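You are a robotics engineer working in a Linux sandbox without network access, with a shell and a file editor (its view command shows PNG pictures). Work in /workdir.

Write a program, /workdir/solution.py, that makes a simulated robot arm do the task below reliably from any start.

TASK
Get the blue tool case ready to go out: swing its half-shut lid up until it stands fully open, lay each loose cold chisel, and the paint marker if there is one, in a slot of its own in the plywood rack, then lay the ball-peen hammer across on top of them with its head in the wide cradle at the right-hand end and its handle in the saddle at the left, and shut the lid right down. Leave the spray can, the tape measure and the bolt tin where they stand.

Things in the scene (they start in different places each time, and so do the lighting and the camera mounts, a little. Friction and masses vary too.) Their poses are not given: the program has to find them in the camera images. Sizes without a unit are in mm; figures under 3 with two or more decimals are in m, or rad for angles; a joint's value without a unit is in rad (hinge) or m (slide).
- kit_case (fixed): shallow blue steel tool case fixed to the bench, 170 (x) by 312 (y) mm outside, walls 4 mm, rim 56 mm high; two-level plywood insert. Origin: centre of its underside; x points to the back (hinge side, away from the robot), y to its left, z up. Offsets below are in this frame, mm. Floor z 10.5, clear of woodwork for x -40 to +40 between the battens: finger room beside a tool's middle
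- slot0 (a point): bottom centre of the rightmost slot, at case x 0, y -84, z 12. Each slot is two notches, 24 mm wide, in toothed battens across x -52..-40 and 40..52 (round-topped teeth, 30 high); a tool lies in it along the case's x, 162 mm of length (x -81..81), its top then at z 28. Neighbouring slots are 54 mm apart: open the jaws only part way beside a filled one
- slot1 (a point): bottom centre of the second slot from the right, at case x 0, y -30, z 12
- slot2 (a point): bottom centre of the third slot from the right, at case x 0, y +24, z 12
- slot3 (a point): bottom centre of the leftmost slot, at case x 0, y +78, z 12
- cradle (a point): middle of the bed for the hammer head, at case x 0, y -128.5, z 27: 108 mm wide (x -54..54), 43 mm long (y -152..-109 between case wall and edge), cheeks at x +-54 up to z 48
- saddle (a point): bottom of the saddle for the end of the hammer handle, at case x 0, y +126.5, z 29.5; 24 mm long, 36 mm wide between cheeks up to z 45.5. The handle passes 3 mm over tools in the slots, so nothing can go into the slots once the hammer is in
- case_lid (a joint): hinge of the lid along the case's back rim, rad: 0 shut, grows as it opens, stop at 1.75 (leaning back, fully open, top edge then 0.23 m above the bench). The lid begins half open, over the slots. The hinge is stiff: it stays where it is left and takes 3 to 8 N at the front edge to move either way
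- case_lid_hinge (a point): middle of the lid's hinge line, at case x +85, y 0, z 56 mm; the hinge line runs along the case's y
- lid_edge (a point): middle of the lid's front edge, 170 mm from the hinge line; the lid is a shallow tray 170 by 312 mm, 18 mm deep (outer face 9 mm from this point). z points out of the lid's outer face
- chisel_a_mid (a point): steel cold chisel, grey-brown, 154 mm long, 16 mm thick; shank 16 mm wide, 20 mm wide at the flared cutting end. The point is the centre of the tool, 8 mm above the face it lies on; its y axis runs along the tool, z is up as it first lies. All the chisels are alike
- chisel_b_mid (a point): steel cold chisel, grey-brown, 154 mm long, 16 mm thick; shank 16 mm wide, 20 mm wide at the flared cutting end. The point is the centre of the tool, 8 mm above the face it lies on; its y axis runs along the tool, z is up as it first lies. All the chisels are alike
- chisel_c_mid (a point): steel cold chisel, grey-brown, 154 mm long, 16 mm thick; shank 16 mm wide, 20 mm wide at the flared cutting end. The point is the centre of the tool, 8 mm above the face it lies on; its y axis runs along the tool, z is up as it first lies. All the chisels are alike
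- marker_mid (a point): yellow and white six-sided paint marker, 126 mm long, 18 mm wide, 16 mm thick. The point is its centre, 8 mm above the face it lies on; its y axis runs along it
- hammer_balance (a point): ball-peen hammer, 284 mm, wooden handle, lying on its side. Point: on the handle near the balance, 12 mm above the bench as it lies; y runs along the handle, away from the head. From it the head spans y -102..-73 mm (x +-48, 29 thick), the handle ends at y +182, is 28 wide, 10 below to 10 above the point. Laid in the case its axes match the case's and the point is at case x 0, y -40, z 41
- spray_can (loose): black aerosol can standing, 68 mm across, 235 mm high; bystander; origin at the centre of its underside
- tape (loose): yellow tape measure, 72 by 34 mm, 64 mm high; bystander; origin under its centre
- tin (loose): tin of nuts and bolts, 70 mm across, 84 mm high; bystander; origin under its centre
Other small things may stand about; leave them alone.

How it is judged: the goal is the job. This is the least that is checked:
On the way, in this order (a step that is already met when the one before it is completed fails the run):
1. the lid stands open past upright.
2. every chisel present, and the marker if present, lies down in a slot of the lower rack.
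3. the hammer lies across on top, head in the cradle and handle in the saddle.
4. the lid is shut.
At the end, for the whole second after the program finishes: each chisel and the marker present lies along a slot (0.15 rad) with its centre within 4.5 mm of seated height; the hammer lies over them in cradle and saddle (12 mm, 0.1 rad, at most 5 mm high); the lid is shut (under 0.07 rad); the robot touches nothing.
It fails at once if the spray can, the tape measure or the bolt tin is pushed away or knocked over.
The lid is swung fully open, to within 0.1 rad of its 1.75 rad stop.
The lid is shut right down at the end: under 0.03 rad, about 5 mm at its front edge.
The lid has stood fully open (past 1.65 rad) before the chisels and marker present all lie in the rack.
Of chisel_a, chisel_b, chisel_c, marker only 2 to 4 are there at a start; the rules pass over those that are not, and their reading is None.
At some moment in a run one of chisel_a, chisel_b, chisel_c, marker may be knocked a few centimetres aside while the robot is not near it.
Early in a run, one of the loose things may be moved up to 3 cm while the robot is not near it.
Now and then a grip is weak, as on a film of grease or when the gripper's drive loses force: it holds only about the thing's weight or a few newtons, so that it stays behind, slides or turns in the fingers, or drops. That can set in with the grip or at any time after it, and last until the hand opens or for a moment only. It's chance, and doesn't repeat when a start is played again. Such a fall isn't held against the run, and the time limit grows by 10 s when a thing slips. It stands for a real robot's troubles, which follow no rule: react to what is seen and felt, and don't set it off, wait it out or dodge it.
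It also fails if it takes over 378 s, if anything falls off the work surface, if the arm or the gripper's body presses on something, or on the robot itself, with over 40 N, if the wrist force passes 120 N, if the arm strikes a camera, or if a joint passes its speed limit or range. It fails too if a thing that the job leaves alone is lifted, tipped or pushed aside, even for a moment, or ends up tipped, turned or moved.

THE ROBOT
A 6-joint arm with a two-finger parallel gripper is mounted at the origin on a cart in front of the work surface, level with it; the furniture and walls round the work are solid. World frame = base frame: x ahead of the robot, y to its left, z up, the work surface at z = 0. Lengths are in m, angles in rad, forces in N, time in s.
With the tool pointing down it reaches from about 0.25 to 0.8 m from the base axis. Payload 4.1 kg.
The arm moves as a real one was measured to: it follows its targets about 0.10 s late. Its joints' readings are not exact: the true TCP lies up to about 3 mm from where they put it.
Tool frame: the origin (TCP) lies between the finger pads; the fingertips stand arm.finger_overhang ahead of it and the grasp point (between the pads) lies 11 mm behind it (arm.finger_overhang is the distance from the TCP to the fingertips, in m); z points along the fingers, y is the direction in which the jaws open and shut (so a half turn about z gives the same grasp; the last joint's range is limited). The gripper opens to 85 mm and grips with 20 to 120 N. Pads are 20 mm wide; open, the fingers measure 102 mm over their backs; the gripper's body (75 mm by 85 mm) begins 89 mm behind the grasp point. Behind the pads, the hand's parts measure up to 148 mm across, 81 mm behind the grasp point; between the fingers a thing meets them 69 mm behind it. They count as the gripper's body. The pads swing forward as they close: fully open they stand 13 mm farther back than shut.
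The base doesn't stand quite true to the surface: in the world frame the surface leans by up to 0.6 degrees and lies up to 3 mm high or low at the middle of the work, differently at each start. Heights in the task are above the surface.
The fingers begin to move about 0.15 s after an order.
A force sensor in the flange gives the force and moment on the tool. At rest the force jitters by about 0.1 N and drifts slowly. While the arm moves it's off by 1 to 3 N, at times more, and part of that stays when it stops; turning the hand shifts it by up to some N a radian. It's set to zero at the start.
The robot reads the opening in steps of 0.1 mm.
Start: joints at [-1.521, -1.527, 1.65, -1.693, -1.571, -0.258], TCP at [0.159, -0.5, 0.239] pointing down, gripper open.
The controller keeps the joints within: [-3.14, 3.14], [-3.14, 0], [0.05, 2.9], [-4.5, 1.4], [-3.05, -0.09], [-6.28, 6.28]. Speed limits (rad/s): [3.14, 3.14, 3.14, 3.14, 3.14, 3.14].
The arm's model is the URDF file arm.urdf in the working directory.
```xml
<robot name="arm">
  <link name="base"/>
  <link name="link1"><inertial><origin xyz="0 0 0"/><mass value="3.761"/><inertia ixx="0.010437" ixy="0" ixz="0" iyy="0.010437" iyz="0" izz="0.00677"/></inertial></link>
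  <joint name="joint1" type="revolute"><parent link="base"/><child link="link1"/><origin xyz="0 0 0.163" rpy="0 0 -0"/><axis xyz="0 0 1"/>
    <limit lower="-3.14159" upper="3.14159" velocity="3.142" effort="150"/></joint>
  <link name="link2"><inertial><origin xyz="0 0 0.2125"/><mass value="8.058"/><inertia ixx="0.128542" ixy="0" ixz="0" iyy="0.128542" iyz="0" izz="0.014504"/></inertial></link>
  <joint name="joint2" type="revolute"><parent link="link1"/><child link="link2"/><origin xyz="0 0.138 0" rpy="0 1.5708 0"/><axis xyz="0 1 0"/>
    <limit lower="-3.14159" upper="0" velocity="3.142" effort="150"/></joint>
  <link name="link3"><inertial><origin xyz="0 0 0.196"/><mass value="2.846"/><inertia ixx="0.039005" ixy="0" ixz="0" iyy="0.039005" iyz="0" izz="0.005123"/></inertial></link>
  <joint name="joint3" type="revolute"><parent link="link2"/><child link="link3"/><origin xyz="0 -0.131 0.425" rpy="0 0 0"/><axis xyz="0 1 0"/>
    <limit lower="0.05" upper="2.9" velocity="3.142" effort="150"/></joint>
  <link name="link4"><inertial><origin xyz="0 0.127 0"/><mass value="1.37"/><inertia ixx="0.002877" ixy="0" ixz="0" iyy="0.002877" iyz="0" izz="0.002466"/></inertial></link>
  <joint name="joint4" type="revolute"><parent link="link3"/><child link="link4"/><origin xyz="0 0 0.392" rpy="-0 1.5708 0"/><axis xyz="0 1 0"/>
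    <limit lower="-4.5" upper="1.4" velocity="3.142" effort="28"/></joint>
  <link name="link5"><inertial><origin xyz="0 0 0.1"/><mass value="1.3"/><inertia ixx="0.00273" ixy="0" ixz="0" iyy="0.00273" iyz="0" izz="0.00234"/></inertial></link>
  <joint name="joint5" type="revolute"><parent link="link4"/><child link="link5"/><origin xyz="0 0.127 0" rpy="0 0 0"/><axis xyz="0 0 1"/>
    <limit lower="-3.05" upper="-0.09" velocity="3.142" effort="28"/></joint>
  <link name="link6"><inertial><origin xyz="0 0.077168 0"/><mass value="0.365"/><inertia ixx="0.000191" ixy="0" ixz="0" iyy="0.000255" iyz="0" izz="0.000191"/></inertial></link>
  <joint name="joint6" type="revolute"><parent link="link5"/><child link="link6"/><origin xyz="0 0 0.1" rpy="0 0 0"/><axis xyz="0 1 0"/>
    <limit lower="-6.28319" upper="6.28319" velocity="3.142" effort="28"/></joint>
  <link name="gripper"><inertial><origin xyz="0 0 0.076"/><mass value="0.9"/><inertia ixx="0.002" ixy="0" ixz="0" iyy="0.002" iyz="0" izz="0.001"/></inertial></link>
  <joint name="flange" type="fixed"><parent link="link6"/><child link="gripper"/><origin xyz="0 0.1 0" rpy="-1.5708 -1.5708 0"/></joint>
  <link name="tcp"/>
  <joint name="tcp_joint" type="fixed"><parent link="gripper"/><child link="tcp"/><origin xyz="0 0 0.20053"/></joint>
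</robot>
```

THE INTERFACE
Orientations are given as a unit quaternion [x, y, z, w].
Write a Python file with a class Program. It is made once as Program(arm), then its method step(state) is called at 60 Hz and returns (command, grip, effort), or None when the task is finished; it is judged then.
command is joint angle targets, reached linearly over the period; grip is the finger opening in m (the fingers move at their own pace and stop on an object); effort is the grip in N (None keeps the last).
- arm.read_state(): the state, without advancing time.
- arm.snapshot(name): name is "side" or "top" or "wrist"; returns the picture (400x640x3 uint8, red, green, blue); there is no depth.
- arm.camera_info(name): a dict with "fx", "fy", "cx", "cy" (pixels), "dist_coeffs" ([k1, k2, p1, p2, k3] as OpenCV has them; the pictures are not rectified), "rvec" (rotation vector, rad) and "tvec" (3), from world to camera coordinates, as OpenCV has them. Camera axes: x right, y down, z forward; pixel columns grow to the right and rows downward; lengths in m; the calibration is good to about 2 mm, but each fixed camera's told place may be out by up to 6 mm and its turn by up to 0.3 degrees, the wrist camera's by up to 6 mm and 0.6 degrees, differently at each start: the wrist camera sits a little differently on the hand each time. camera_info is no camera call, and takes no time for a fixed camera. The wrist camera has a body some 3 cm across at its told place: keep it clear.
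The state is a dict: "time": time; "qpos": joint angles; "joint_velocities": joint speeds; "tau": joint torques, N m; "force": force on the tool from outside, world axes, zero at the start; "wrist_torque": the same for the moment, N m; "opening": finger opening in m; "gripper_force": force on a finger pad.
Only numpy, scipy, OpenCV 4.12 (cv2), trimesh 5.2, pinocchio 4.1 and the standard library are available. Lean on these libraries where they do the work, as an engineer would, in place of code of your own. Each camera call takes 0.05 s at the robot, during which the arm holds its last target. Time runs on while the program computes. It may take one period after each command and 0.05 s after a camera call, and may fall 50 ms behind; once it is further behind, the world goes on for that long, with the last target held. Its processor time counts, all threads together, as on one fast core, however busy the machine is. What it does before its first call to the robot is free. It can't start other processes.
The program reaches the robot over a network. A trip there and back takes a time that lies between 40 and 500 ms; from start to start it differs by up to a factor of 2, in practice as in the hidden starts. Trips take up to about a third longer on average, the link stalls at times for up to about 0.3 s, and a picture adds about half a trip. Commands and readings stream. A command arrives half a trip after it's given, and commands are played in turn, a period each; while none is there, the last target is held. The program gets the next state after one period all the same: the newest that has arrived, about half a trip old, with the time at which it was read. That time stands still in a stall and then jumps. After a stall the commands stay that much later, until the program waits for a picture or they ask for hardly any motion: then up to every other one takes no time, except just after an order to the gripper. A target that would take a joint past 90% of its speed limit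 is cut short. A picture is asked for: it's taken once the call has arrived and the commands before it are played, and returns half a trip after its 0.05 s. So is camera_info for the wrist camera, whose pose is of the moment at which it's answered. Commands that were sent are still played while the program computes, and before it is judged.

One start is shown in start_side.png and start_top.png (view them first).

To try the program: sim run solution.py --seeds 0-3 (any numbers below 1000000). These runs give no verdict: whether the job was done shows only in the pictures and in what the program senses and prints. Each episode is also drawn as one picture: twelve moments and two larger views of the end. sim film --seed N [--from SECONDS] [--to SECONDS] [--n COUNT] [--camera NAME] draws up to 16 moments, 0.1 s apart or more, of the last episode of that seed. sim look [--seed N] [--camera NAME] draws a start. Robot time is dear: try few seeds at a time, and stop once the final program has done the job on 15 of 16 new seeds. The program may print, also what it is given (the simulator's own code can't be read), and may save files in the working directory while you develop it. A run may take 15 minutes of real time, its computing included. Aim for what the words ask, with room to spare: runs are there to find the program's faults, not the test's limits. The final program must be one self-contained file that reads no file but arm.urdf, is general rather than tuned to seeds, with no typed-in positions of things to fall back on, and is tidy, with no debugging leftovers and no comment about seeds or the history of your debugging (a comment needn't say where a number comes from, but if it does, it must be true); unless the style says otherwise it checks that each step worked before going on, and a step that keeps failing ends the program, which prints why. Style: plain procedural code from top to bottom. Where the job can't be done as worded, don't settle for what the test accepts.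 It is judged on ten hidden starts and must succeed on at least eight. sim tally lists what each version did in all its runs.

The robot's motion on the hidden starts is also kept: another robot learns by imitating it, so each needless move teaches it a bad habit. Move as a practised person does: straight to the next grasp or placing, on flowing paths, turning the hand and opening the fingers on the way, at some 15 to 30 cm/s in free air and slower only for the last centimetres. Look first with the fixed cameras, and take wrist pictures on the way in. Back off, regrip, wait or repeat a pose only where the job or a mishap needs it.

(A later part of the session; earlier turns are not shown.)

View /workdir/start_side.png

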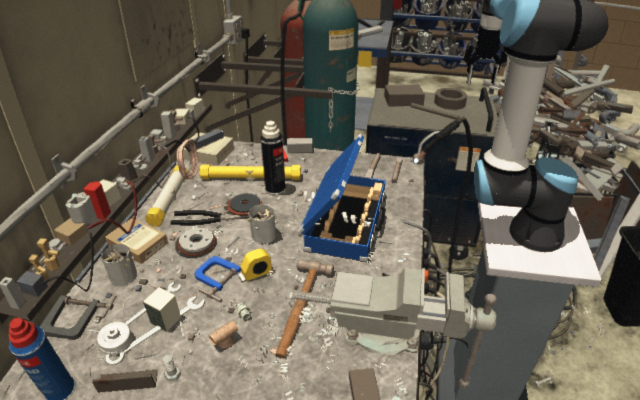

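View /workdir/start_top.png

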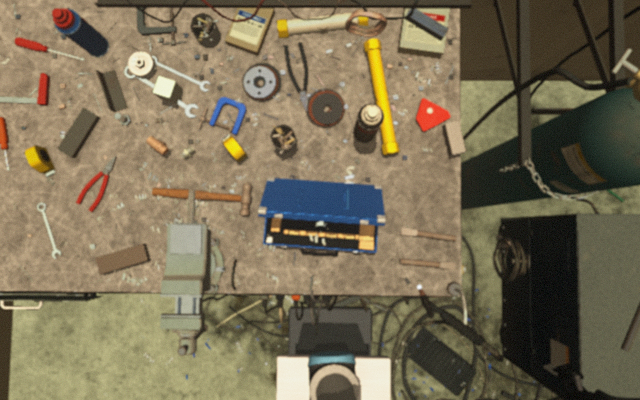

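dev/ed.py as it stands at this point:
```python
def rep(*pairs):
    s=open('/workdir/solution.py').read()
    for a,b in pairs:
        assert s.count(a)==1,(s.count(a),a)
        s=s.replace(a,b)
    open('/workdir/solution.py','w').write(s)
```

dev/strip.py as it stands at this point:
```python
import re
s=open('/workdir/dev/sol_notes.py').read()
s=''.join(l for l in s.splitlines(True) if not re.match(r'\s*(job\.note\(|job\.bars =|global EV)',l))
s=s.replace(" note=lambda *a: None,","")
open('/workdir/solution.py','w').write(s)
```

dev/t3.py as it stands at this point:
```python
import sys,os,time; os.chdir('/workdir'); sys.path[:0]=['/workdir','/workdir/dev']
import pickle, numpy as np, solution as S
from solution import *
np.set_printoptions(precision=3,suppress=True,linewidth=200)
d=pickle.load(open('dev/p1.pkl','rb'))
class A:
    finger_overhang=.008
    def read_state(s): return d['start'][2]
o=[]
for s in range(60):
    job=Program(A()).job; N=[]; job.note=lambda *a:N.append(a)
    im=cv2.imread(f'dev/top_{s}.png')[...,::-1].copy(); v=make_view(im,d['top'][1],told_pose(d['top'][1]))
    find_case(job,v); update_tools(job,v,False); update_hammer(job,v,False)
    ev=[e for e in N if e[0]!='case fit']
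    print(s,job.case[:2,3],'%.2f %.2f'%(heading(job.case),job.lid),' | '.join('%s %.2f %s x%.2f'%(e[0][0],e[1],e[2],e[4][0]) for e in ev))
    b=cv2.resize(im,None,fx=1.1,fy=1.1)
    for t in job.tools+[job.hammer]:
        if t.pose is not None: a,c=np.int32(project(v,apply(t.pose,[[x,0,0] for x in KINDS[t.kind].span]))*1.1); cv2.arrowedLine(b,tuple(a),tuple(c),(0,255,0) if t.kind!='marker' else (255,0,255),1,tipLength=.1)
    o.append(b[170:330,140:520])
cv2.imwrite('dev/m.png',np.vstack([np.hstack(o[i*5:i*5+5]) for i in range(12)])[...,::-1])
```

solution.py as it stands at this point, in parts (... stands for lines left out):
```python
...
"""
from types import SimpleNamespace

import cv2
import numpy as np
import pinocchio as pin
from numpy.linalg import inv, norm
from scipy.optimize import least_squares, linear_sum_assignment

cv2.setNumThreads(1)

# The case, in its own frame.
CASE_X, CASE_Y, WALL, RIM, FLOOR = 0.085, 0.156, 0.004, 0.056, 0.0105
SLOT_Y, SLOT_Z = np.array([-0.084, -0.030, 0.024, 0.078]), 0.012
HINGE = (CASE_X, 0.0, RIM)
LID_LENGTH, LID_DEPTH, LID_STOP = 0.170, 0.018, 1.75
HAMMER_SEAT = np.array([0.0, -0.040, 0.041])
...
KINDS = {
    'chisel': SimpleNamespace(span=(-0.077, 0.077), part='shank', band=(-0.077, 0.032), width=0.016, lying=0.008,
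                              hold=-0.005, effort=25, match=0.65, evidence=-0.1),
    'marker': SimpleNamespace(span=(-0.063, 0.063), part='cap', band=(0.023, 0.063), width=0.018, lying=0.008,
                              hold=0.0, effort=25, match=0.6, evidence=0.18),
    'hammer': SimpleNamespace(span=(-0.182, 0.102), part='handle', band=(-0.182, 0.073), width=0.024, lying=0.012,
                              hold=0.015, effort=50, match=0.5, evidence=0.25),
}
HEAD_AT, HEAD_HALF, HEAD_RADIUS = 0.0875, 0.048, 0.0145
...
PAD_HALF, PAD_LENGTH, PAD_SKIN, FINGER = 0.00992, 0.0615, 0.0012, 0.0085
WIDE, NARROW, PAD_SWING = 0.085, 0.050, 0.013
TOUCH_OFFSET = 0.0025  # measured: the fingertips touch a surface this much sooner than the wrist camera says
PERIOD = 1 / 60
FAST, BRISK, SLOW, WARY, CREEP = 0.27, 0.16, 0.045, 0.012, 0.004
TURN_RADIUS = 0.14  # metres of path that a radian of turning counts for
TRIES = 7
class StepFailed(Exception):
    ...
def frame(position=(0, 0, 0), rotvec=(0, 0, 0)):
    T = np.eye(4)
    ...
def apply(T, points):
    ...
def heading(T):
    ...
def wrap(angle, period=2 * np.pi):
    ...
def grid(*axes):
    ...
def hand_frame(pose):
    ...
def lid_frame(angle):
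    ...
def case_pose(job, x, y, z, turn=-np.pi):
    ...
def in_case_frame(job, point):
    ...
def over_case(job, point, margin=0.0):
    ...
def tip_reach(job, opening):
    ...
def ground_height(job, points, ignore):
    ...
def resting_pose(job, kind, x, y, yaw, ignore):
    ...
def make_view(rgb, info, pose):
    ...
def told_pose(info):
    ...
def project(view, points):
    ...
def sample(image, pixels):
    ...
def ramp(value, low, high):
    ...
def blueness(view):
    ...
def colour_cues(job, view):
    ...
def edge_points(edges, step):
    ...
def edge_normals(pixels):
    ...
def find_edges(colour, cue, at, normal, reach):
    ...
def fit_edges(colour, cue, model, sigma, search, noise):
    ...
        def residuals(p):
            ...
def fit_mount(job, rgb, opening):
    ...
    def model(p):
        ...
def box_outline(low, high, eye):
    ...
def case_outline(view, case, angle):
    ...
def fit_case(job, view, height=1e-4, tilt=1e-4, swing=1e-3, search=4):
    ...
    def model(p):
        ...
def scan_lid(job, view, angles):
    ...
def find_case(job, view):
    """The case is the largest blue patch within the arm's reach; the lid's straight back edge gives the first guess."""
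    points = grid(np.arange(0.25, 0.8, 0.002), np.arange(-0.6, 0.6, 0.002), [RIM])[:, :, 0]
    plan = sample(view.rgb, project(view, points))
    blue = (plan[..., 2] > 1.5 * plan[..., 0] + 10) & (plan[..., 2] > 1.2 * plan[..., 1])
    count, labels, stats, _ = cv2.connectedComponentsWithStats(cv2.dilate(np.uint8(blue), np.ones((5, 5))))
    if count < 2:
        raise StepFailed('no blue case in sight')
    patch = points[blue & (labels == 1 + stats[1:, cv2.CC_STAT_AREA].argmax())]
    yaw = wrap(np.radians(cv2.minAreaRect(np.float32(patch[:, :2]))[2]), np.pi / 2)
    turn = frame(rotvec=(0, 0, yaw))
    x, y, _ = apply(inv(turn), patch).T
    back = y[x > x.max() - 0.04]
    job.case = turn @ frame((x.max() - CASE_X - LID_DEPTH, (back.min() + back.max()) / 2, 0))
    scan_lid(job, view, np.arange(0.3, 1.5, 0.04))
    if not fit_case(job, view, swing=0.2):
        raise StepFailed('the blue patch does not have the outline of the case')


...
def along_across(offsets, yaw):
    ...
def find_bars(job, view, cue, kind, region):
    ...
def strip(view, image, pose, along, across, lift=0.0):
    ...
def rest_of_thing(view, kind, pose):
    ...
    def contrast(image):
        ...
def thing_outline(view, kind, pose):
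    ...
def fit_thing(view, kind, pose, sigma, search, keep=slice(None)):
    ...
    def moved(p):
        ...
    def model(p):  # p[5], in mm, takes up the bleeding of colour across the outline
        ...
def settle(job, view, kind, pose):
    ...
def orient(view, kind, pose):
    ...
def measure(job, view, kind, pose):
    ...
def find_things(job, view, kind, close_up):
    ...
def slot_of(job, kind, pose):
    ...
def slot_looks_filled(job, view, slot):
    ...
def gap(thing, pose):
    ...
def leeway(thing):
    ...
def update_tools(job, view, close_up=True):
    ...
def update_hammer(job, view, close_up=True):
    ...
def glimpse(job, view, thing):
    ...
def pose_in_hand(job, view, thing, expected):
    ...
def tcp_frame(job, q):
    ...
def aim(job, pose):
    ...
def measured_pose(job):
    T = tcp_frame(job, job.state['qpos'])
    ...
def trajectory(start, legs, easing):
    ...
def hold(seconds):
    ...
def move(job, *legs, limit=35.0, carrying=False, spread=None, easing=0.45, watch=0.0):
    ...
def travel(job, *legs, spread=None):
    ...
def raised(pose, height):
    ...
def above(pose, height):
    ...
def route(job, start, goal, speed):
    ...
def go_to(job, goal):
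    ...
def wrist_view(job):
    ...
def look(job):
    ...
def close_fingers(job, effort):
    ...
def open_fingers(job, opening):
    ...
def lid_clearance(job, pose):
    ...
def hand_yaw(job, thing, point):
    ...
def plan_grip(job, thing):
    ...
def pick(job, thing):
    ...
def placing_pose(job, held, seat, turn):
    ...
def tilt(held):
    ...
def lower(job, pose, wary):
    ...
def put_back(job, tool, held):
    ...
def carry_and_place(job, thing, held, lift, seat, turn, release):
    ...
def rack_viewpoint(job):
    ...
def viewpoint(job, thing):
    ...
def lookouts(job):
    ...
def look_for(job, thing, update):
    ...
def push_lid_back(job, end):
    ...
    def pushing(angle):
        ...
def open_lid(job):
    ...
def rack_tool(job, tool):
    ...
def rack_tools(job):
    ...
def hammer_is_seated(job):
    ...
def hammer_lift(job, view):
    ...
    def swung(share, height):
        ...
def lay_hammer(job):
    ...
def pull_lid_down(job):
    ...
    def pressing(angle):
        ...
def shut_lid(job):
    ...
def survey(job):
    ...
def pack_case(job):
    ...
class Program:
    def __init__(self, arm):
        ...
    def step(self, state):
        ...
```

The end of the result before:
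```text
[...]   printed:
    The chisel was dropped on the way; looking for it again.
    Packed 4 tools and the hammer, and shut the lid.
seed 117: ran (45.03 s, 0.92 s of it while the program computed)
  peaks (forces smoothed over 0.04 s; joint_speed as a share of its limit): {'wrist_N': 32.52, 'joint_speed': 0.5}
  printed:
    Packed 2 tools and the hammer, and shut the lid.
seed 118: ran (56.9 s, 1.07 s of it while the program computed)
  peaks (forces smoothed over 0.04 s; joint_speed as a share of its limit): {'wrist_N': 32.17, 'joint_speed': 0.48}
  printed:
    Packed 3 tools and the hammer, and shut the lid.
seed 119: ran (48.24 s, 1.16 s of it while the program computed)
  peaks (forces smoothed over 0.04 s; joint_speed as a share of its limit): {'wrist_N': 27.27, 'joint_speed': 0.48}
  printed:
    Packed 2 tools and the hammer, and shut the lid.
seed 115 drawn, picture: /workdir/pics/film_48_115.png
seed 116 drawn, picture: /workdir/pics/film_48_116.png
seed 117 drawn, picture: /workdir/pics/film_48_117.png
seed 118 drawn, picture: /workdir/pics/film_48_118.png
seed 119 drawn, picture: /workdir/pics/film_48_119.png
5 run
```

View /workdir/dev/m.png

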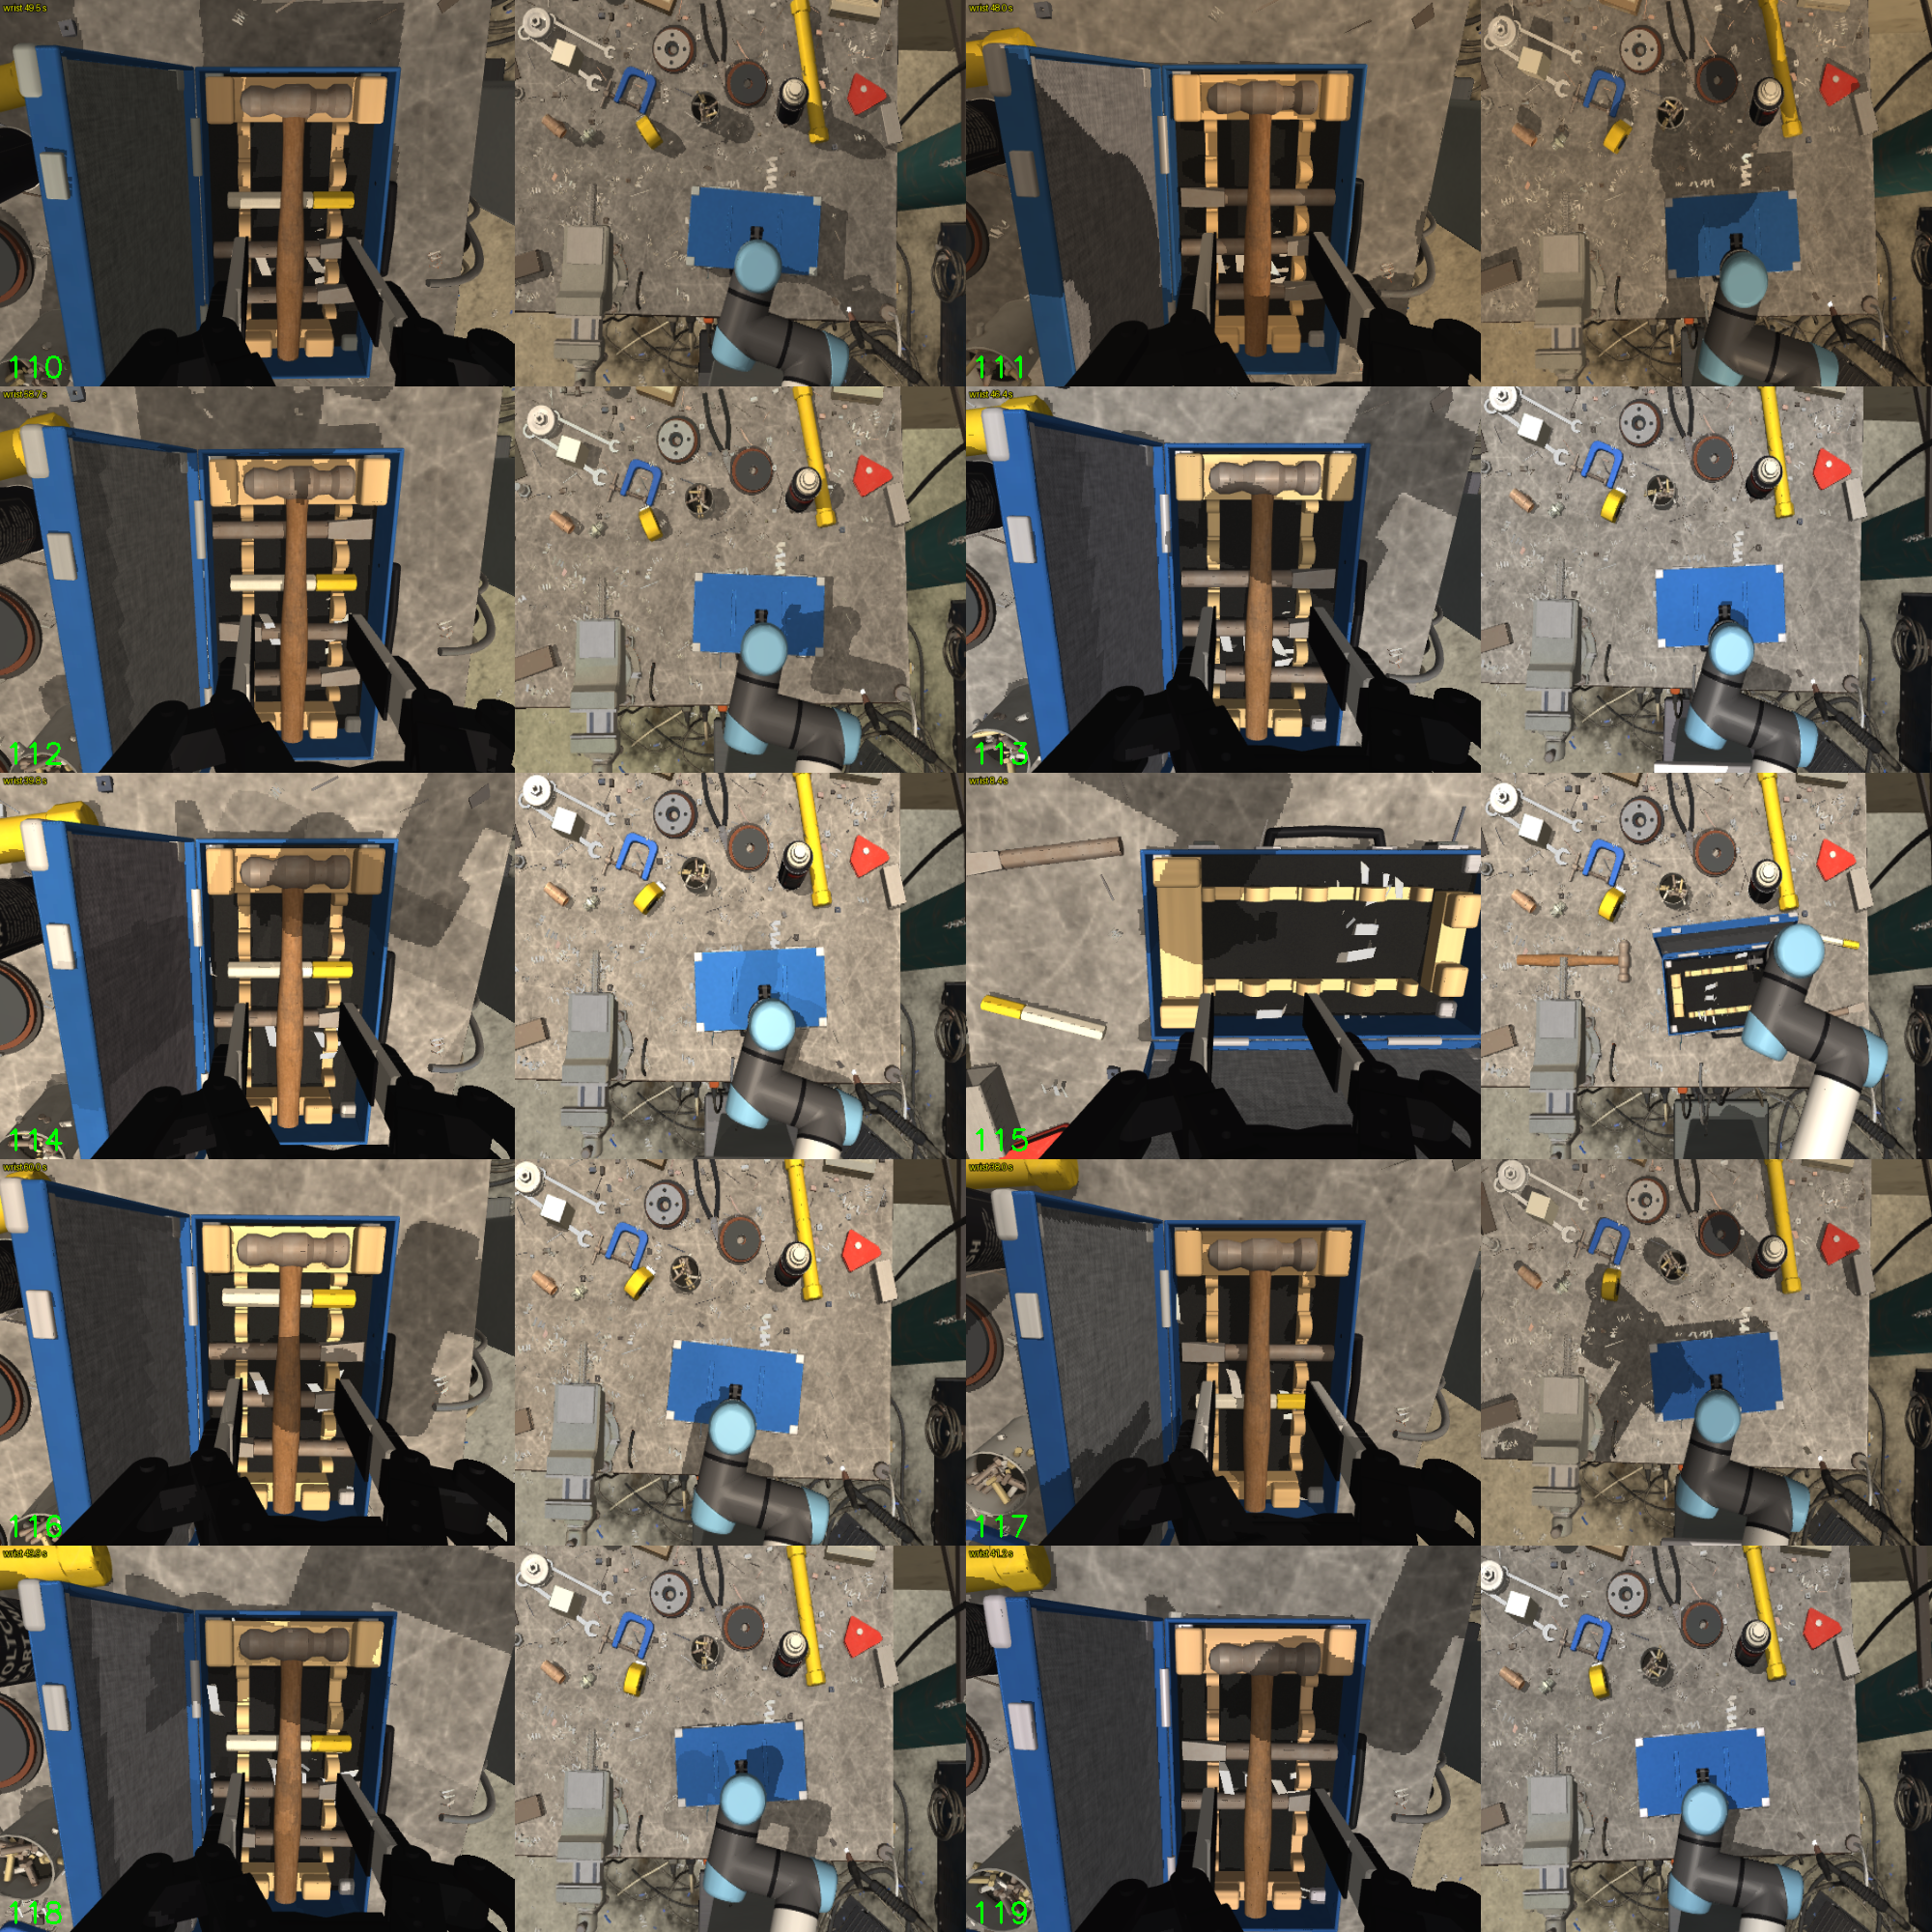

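```bash
cd /workdir; p=$(sim look --seed 115 --camera top | grep -o '/.*png'); cp $p dev/top_115.png; cd dev; cat > t6.py <<'E'
import sys,os; os.chdir('/workdir'); sys.path[:0]=['/workdir','/workdir/dev']
import pickle, numpy as np, solution as S
from solution import *
np.set_printoptions(precision=3,suppress=True,linewidth=200)
d=pickle.load(open('dev/p1.pkl','rb'))
class A:
    finger_overhang=.008
    def read_state(s): return d['start'][2]
job=Program(A()).job
im=cv2.imread('dev/top_115.png')[...,::-1].copy(); print(im.shape); v=make_view(im,d['top'][1],told_pose(d['top'][1]))
fc=S.fit_case
def spy(job,*a,**k):
    print('guess',job.case[:3,3],heading(job.case),job.lid); r=fc(job,*a,**k); print('fit',r,job.case[:3,3],heading(job.case),job.lid); return r
S.fit_case=spy
find_case(job,v)
b=cv2.resize(im,None,fx=3,fy=3)
body,lid=case_outline(v,job.case,job.lid)
for p in project(v,apply(job.case,np.concatenate([body,apply(lid_frame(job.lid),lid)])))[:,0]: cv2.circle(b,tuple(np.int32(p*3+1)),2,(255,0,0),-1)
cv2.imwrite('dev/m.png',b[300:1000,500:1400,::-1])
E
python t6.py; cd ..; sim tally | tail -15
```

View /workdir/dev/m.png

View /workdir/pics/film_48_115.png

```text
(400, 640, 3)
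guess [ 0.565 -0.054  0.   ] -0.1580900359970654 0.7399999999999998
fit True [ 0.555 -0.058 -0.   ] 0.09394238211343595 0.975617377815003
versions 1-5: 6 runs
version 6, dev/devsol.py: 1 runs, on seeds 1; peak wrist force 19 N, highest fall 0 mm, largest shift of a thing to be left alone 4 mm
version 7, dev/devsol.py: 1 runs, on seeds 2; peak wrist force 32 N, highest fall 0 mm, largest shift of a thing to be left alone 2 mm
version 8, dev/devsol.py: 4 runs, on seeds 0-3; peak wrist force 55 N, highest fall 0 mm, largest shift of a thing to be left alone 4 mm
version 9, dev/devsol.py: 4 runs, on seeds 3-6; peak wrist force 35 N, highest fall 0 mm, largest shift of a thing to be left alone 4 mm
version 10, dev/devsol.py: 3 runs, on seeds 7-9; peak wrist force 102 N, highest fall 52 mm, largest shift of a thing to be left alone 4 mm
version 11, dev/devsol.py: 2 runs, on seeds 8-9; peak wrist force 76 N, highest fall 53 mm, largest shift of a thing to be left alone 4 mm
version 12, dev/devsol.py: 3 runs, on seeds 10-12; peak wrist force 37 N, highest fall 102 mm, largest shift of a thing to be left alone 4 mm
version 13, dev/devsol.py: 2 runs, on seeds 12-13; peak wrist force 44 N, highest fall 1 mm, largest shift of a thing to be left alone 4 mm
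version 14, dev/devsol.py: 1 runs, on seeds 13; peak wrist force 51 N, highest fall 51 mm, largest shift of a thing to be left alone 4 mm
version 15, solution.py: 4 runs, on seeds 100-103; peak wrist force 62 N, highest fall 0 mm, largest shift of a thing to be left alone 4 mm
version 16, dev/devsol.py: 1 runs, on seeds 100; peak wrist force 34 N, highest fall 0 mm, largest shift of a thing to be left alone 2 mm
version 17, solution.py as it stands: 16 runs, on seeds 104-119; peak wrist force 40 N, highest fall 0 mm, largest shift of a thing to be left alone 4 mm
```

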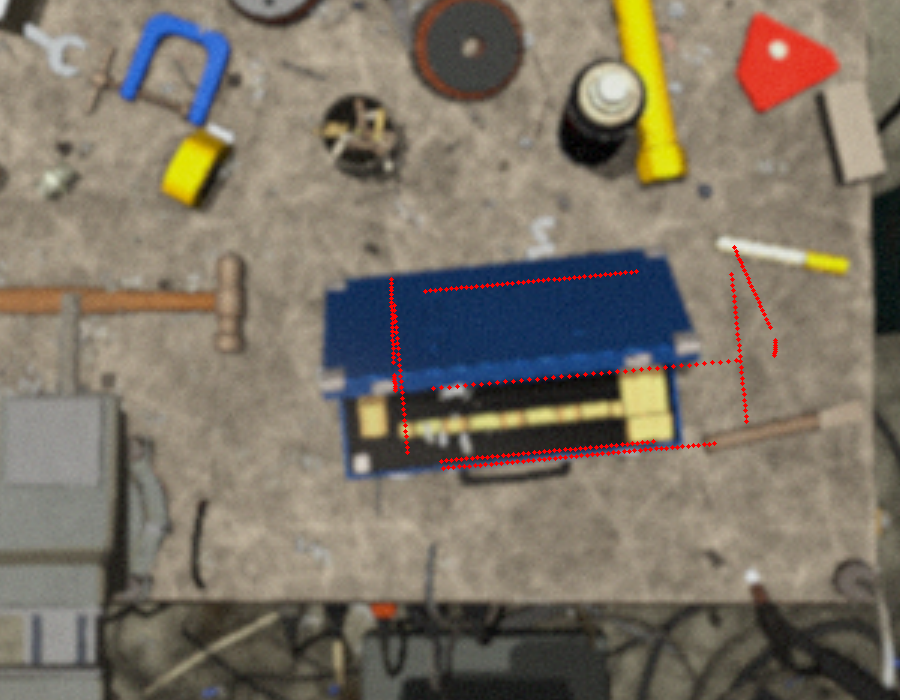

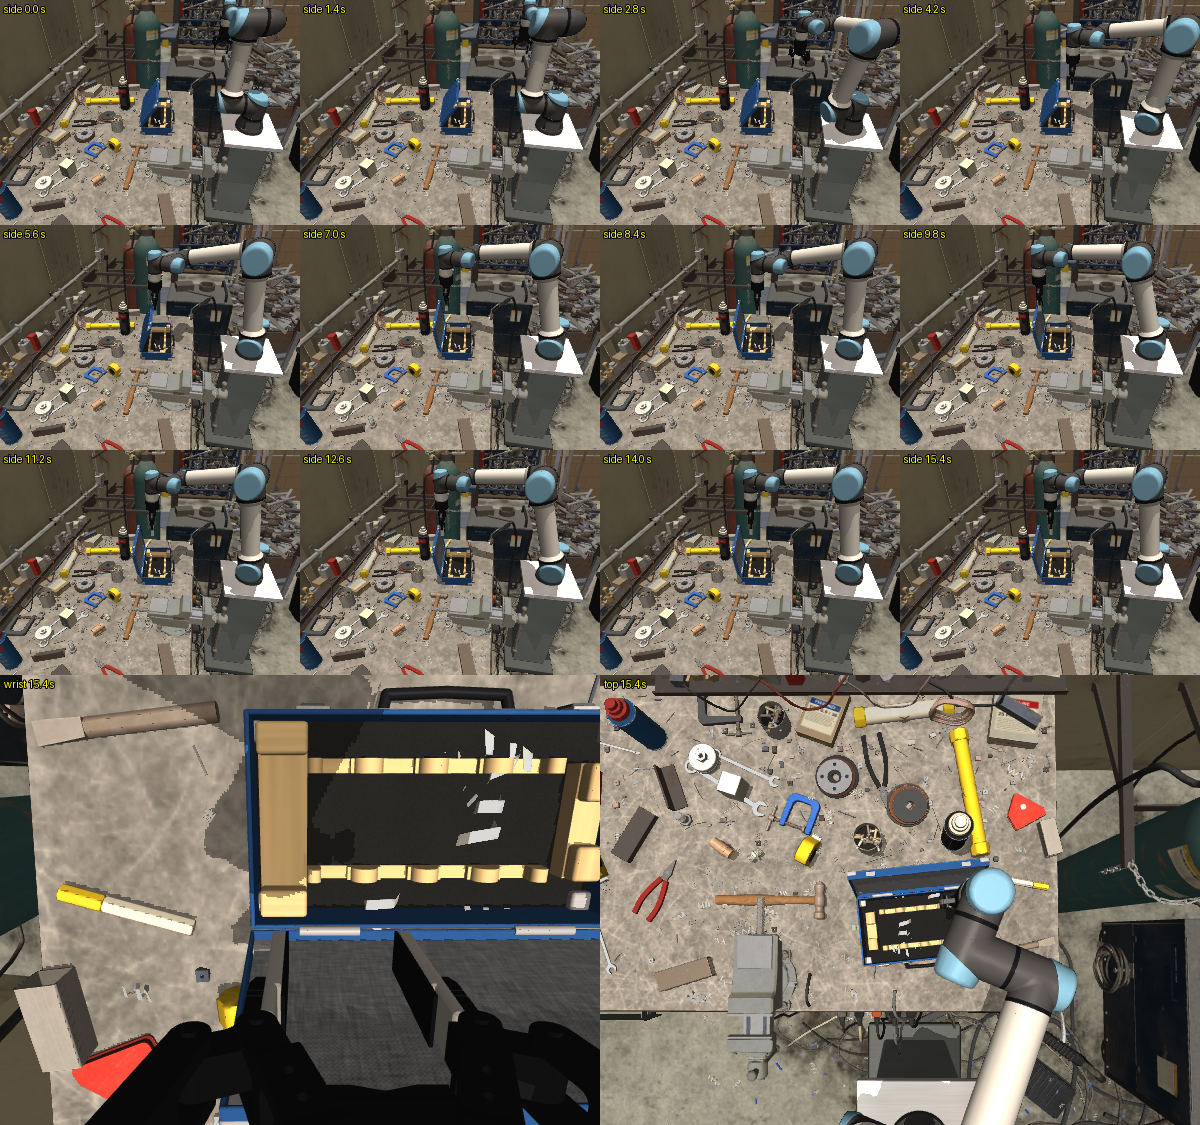

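```bash
cd /workdir; cat > dev/idle.py <<'E'
class Program:
    def __init__(s,arm): s.q=arm.read_state()['qpos']
    def step(s,st): return None if st['time']>2 else (s.q,0.085,None)
E
sim run dev/idle.py --seeds 1 | head -2; sim tally | tail -1
for s in $(seq 100 114) $(seq 116 179); do p=$(sim look --seed $s --camera top | grep -o '/.*png'); cp $p dev/top_$s.png; done
cat > dev/t7.py <<'E'
import sys,os,glob; os.chdir('/workdir'); sys.path[:0]=['/workdir','/workdir/dev']
import pickle, numpy as np, solution as S
from solution import *
np.set_printoptions(precision=3,suppress=True,linewidth=200)
d=pickle.load(open('dev/p1.pkl','rb'))
class A:
    finger_overhang=.008
    def read_state(s): return d['start'][2]
fc,fe=S.fit_case,S.fit_edges; G={}
def spy(job,*a,**k): G['g']=np.r_[job.case[:2,3],heading(job.case)]; return fc(job,*a,**k)
def spy2(*a,**k): r=fe(*a,**k); G['seen']=r[1].mean(); return r
S.fit_case,S.fit_edges=spy,spy2
rows=[]
for f in glob.glob('dev/top_*.png'):
    job=Program(A()).job; v=make_view(cv2.imread(f)[...,::-1].copy(),d['top'][1],told_pose(d['top'][1])); find_case(job,v)
    r=np.r_[job.case[:2,3],heading(job.case)]; rows.append(np.r_[int(f[8:-4]),G['seen'],r-G['g'],r,job.lid])
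rows=np.array(rows); np.save(sys.argv[1],rows[rows[:,0].argsort()]); print(len(rows))
print(rows[rows[:,1].argsort()][:6]); print(rows[(-abs(rows[:,4])).argsort()][:6]); print(np.median(rows[:,1]))
E
python dev/t7.py /tmp/old.npy
```

```text
seed 1: ran (3.49 s)
  peaks (forces smoothed over 0.04 s; joint_speed as a share of its limit): {'wrist_N': 0.02, 'joint_speed': 0.0}
version 18, dev/idle.py: 1 runs, on seeds 1; peak wrist force 0 N, highest fall 0 mm, largest shift of a thing to be left alone 4 mm
140
[[115.      0.436  -0.01   -0.004   0.252   0.555  -0.058   0.094   0.976]
 [ 54.      0.481  -0.009   0.022   0.232   0.544  -0.01    0.003   0.987]
 [169.      0.495  -0.009   0.022   0.19    0.54    0.001  -0.125   1.011]
 [173.      0.519   0.008  -0.01    0.012   0.504   0.038   0.003   0.873]
 [146.      0.581   0.007  -0.002  -0.004   0.55    0.024   0.083   1.079]
 [177.      0.581  -0.006  -0.013  -0.187   0.552   0.063   0.018   0.994]]
[[115.      0.436  -0.01   -0.004   0.252   0.555  -0.058   0.094   0.976]
 [ 54.      0.481  -0.009   0.022   0.232   0.544  -0.01    0.003   0.987]
 [169.      0.495  -0.009   0.022   0.19    0.54    0.001  -0.125   1.011]
 [177.      0.581  -0.006  -0.013  -0.187   0.552   0.063   0.018   0.994]
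 [100.      0.671  -0.011  -0.009  -0.15    0.541   0.043   0.11    0.975]
 [141.      0.706  -0.008   0.003   0.116   0.51    0.074  -0.016   0.953]]
0.6764705882352942
```

```bash
cd /workdir/dev; cp ../solution.py sol_v17.py; cp sol_notes.py ../solution.py; python - <<'E'
from ed import rep
rep(("""    patch = points[blue & (labels == 1 + stats[1:, cv2.CC_STAT_AREA].argmax())]
    yaw = wrap(np.radians(cv2.minAreaRect(np.float32(patch[:, :2]))[2]), np.pi / 2)
    turn = frame(rotvec=(0, 0, yaw))
    x, y, _ = apply(inv(turn), patch).T
""","""    blue &= labels == 1 + stats[1:, cv2.CC_STAT_AREA].argmax()
    columns = blue.any(0)
    farthest = (points[..., 0] * blue).max(0)
    slope = theilslopes(farthest[columns], points[0, columns, 1])[0]
    turn = frame(rotvec=(0, 0, -np.arctan(slope)))
    x, y, _ = apply(inv(turn), points[blue]).T
"""),
("from scipy.optimize import least_squares, linear_sum_assignment\n","from scipy.optimize import least_squares, linear_sum_assignment\nfrom scipy.stats import theilslopes\n"))
E
cp ../solution.py sol_notes.py; python strip.py; cd ..; python dev/t7.py /tmp/new.npy; python - <<'E'
import numpy as np; np.set_printoptions(precision=3,suppress=True,linewidth=200)
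a,b=np.load('/tmp/old.npy'),np.load('/tmp/new.npy')
print('max guess error',abs(b[:,2:5]).max(0))
d=abs(a[:,5:]-b[:,5:]); k=(d[:,:2].max(1)>0.002)|(d[:,3]>0.03)
print(np.c_[a[k,0],a[k,1],b[k,1],a[k,5:],b[k,5:]])
E
cd dev; python t6.py
```

View /workdir/dev/m.png

```text
140
[[177.      0.467   0.007   0.001   0.01    0.552   0.036   0.01    0.994]
 [173.      0.526   0.007  -0.009   0.006   0.504   0.038   0.006   0.877]
 [143.      0.574   0.007   0.003   0.007   0.54    0.051   0.064   0.808]
 [146.      0.578   0.007  -0.003   0.003   0.55    0.024   0.083   1.079]
 [135.      0.585   0.01   -0.002   0.003   0.556   0.016   0.1     0.802]
 [ 54.      0.588   0.009  -0.002   0.002   0.544   0.009   0.002   0.987]]
[[134.      0.675   0.004   0.001   0.032   0.539   0.016   0.08    0.836]
 [121.      0.616   0.005   0.004   0.017   0.521   0.06    0.12    1.068]
 [144.      0.692   0.008   0.001   0.014   0.545   0.055   0.014   0.877]
 [148.      0.651   0.006  -0.001  -0.014   0.542   0.023  -0.073   0.862]
 [174.      0.675   0.008   0.      0.014   0.534   0.044   0.005   0.795]
 [160.      0.689   0.004   0.002   0.013   0.501   0.022   0.013   0.984]]
0.6782006920415224
max guess error [0.01  0.009 0.032]
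[[ 18.      0.602   0.595   0.525   0.021   0.036   0.865   0.525   0.013   0.033   0.869]
 [ 43.      0.696   0.696   0.53    0.031   0.037   1.024   0.531   0.028   0.038   1.023]
 [ 54.      0.481   0.588   0.544  -0.01    0.003   0.987   0.544   0.009   0.002   0.987]
 [115.      0.436   0.713   0.555  -0.058   0.094   0.976   0.549   0.001   0.105   0.973]
 [131.      0.606   0.716   0.536   0.049  -0.076   0.972   0.536   0.045  -0.077   0.972]
 [135.      0.623   0.585   0.555   0.023   0.101   0.799   0.556   0.016   0.1     0.802]
 [136.      0.588   0.609   0.553   0.028   0.045   0.789   0.553   0.036   0.045   0.788]
 [139.      0.661   0.661   0.514   0.033  -0.121   1.082   0.513   0.029  -0.123   1.083]
 [149.      0.626   0.668   0.525   0.038  -0.095   0.804   0.525   0.035  -0.096   0.805]
 [156.      0.606   0.602   0.511   0.016  -0.108   1.002   0.51    0.01   -0.114   1.002]
 [169.      0.495   0.709   0.54    0.001  -0.125   1.011   0.543   0.018  -0.113   1.011]
 [177.      0.581   0.467   0.552   0.063   0.018   0.994   0.552   0.036   0.01    0.994]]
(400, 640, 3)
guess [ 0.543 -0.001  0.   ] 0.10352467451054435 1.0199999999999996
fit True [ 0.549  0.001 -0.   ] 0.1050373464459721 0.9727129998778493
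```

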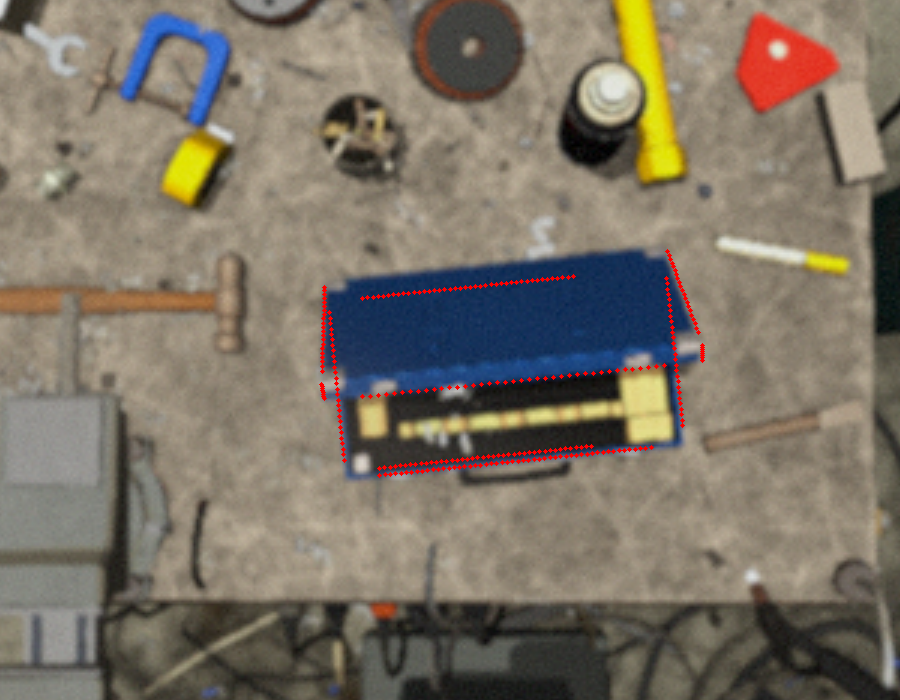

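```bash
cd /workdir/dev; cat > t8.py <<'E'
import sys,os; os.chdir('/workdir'); sys.path[:0]=['/workdir','/workdir/dev']
import pickle, numpy as np, solution as S
from solution import *
d=pickle.load(open('dev/p1.pkl','rb'))
class A:
    finger_overhang=.008
    def read_state(s): return d['start'][2]
o=[]
for s in sys.argv[1:]:
    job=Program(A()).job
    im=cv2.imread(f'dev/top_{s}.png')[...,::-1].copy(); v=make_view(im,d['top'][1],told_pose(d['top'][1]))
    find_case(job,v); b=cv2.resize(im,None,fx=3,fy=3)
    body,lid=case_outline(v,job.case,job.lid)
    for p in project(v,apply(job.case,np.concatenate([body,apply(lid_frame(job.lid),lid)])))[:,0]: cv2.circle(b,tuple(np.int32(p*3+1)),1,(255,0,0),-1)
    b=b[500:880,700:1280].copy(); cv2.putText(b,s,(5,25),0,.8,(0,255,0),2); o.append(b)
cv2.imwrite('dev/m.png',np.vstack([np.hstack(o[i:i+3]) for i in range(0,len(o),3)])[...,::-1])
E
python t8.py 177 173 143 146 135 18
```

View /workdir/dev/m.png

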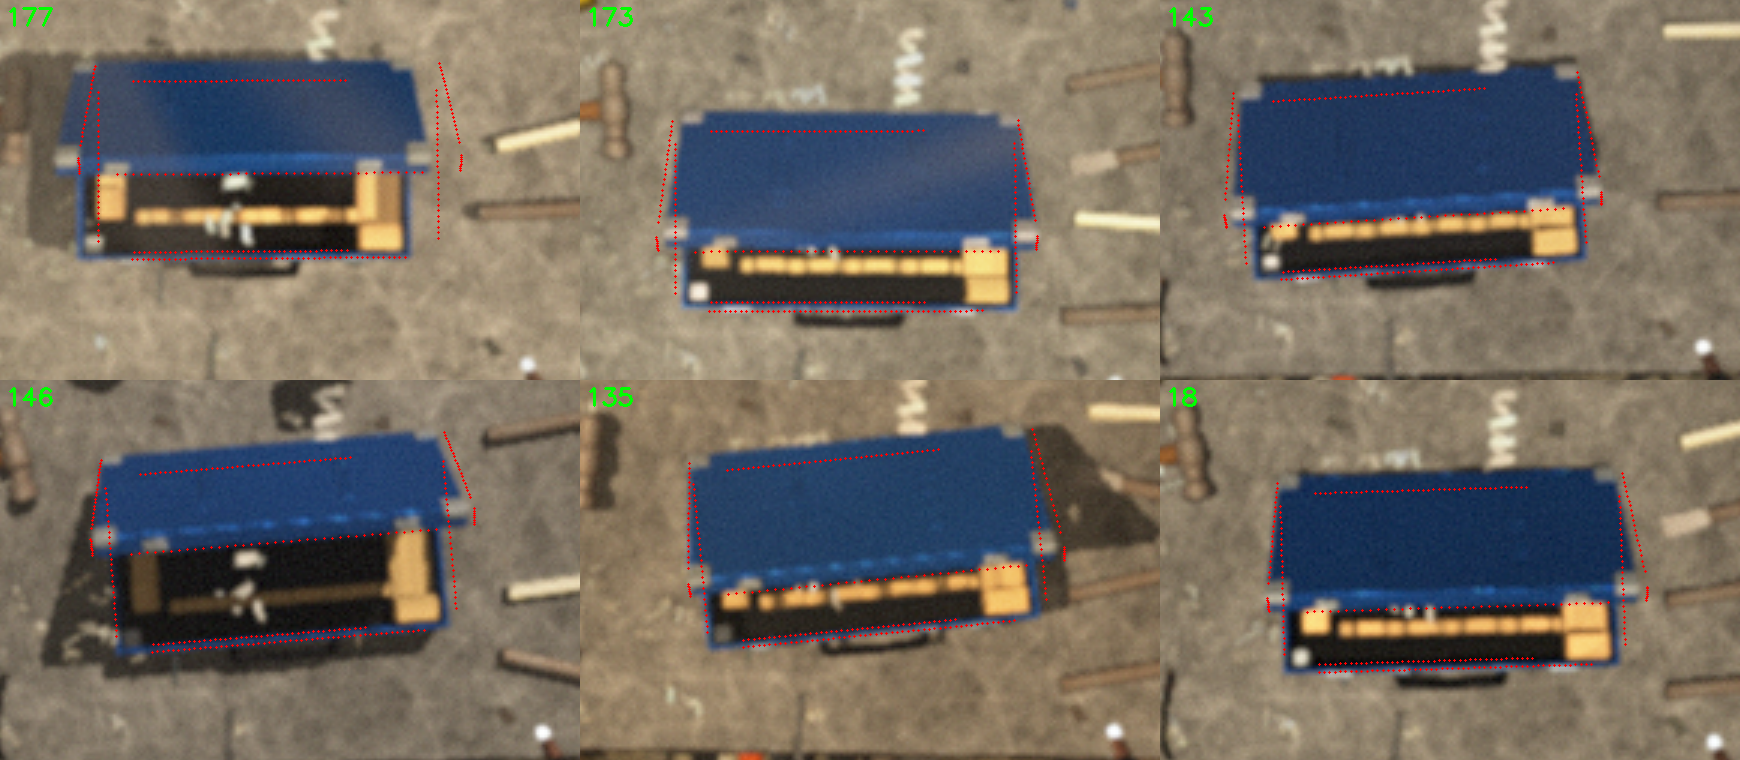

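```bash
cd /workdir/dev; cp sol_notes.py ../solution.py; python - <<'E'
from ed import rep
rep(("(plan[..., 2] > 1.5 * plan[..., 0] + 10) & (plan[..., 2] > 1.2 * plan[..., 1])","(plan[..., 2] > 1.15 * plan[..., 0] + 8) & (plan[..., 2] > 1.1 * plan[..., 1])"),
("""    if not fit_case(job, view, swing=0.2):
        raise StepFailed('the blue patch""","""    if not fit_case(job, view, swing=0.2, search=12):
        raise StepFailed('the blue patch"""))
E
cp ../solution.py sol_notes.py; python t3.py > t3c.txt; python strip.py; cd ..; python dev/t7.py /tmp/new2.npy; python - <<'E'
import numpy as np; np.set_printoptions(precision=3,suppress=True,linewidth=200)
a,b=np.load('/tmp/new.npy'),np.load('/tmp/new2.npy')
print('max guess error',abs(b[:,2:5]).max(0))
d=abs(a[:,5:]-b[:,5:]); k=(d[:,:2].max(1)>0.004)|(d[:,3]>0.03)
print(np.c_[a[k,0],a[k,1],b[k,1],a[k,5:],b[k,5:]])
E
cd dev; for f in t3b.txt t3c.txt; do grep -o "[cmh] [01]\." $f | cut -c1 | sort | uniq -c | xargs; done;  python t8.py 177 173 115 54 169 136
```

View /workdir/dev/m.png

```text
140
[[177.      0.571   0.007   0.003   0.018   0.552   0.063   0.018   0.994]
 [146.      0.578   0.004  -0.002   0.002   0.55    0.024   0.083   1.079]
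 [ 48.      0.588   0.006  -0.002   0.001   0.521   0.025   0.07    0.978]
 [173.      0.588   0.009   0.003  -0.003   0.508   0.038  -0.003   0.844]
 [135.      0.588   0.008  -0.001   0.005   0.556   0.016   0.1     0.802]
 [113.      0.588   0.006  -0.002   0.003   0.545   0.018   0.042   1.051]]
[[134.      0.678   0.003   0.001   0.019   0.539   0.016   0.081   0.833]
 [177.      0.571   0.007   0.003   0.018   0.552   0.063   0.018   0.994]
 [121.      0.619   0.003   0.005   0.016   0.521   0.06    0.12    1.068]
 [144.      0.692   0.006   0.001   0.014   0.545   0.055   0.014   0.877]
 [148.      0.661   0.005  -0.     -0.014   0.542   0.023  -0.073   0.862]
 [160.      0.682   0.002   0.001   0.013   0.501   0.022   0.013   0.984]]
0.6799307958477508
max guess error [0.009 0.005 0.019]
[[ 22.      0.592   0.595   0.543   0.028  -0.076   0.962   0.543   0.036  -0.072   0.962]
 [ 48.      0.612   0.588   0.52    0.033   0.074   0.979   0.521   0.025   0.07    0.978]
 [143.      0.574   0.606   0.54    0.051   0.064   0.808   0.541   0.044   0.066   0.808]
 [173.      0.526   0.588   0.504   0.038   0.006   0.877   0.508   0.038  -0.003   0.844]
 [177.      0.467   0.571   0.552   0.036   0.01    0.994   0.552   0.063   0.018   0.994]]
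125 c 60 h 53 m
125 c 60 h 53 m
```

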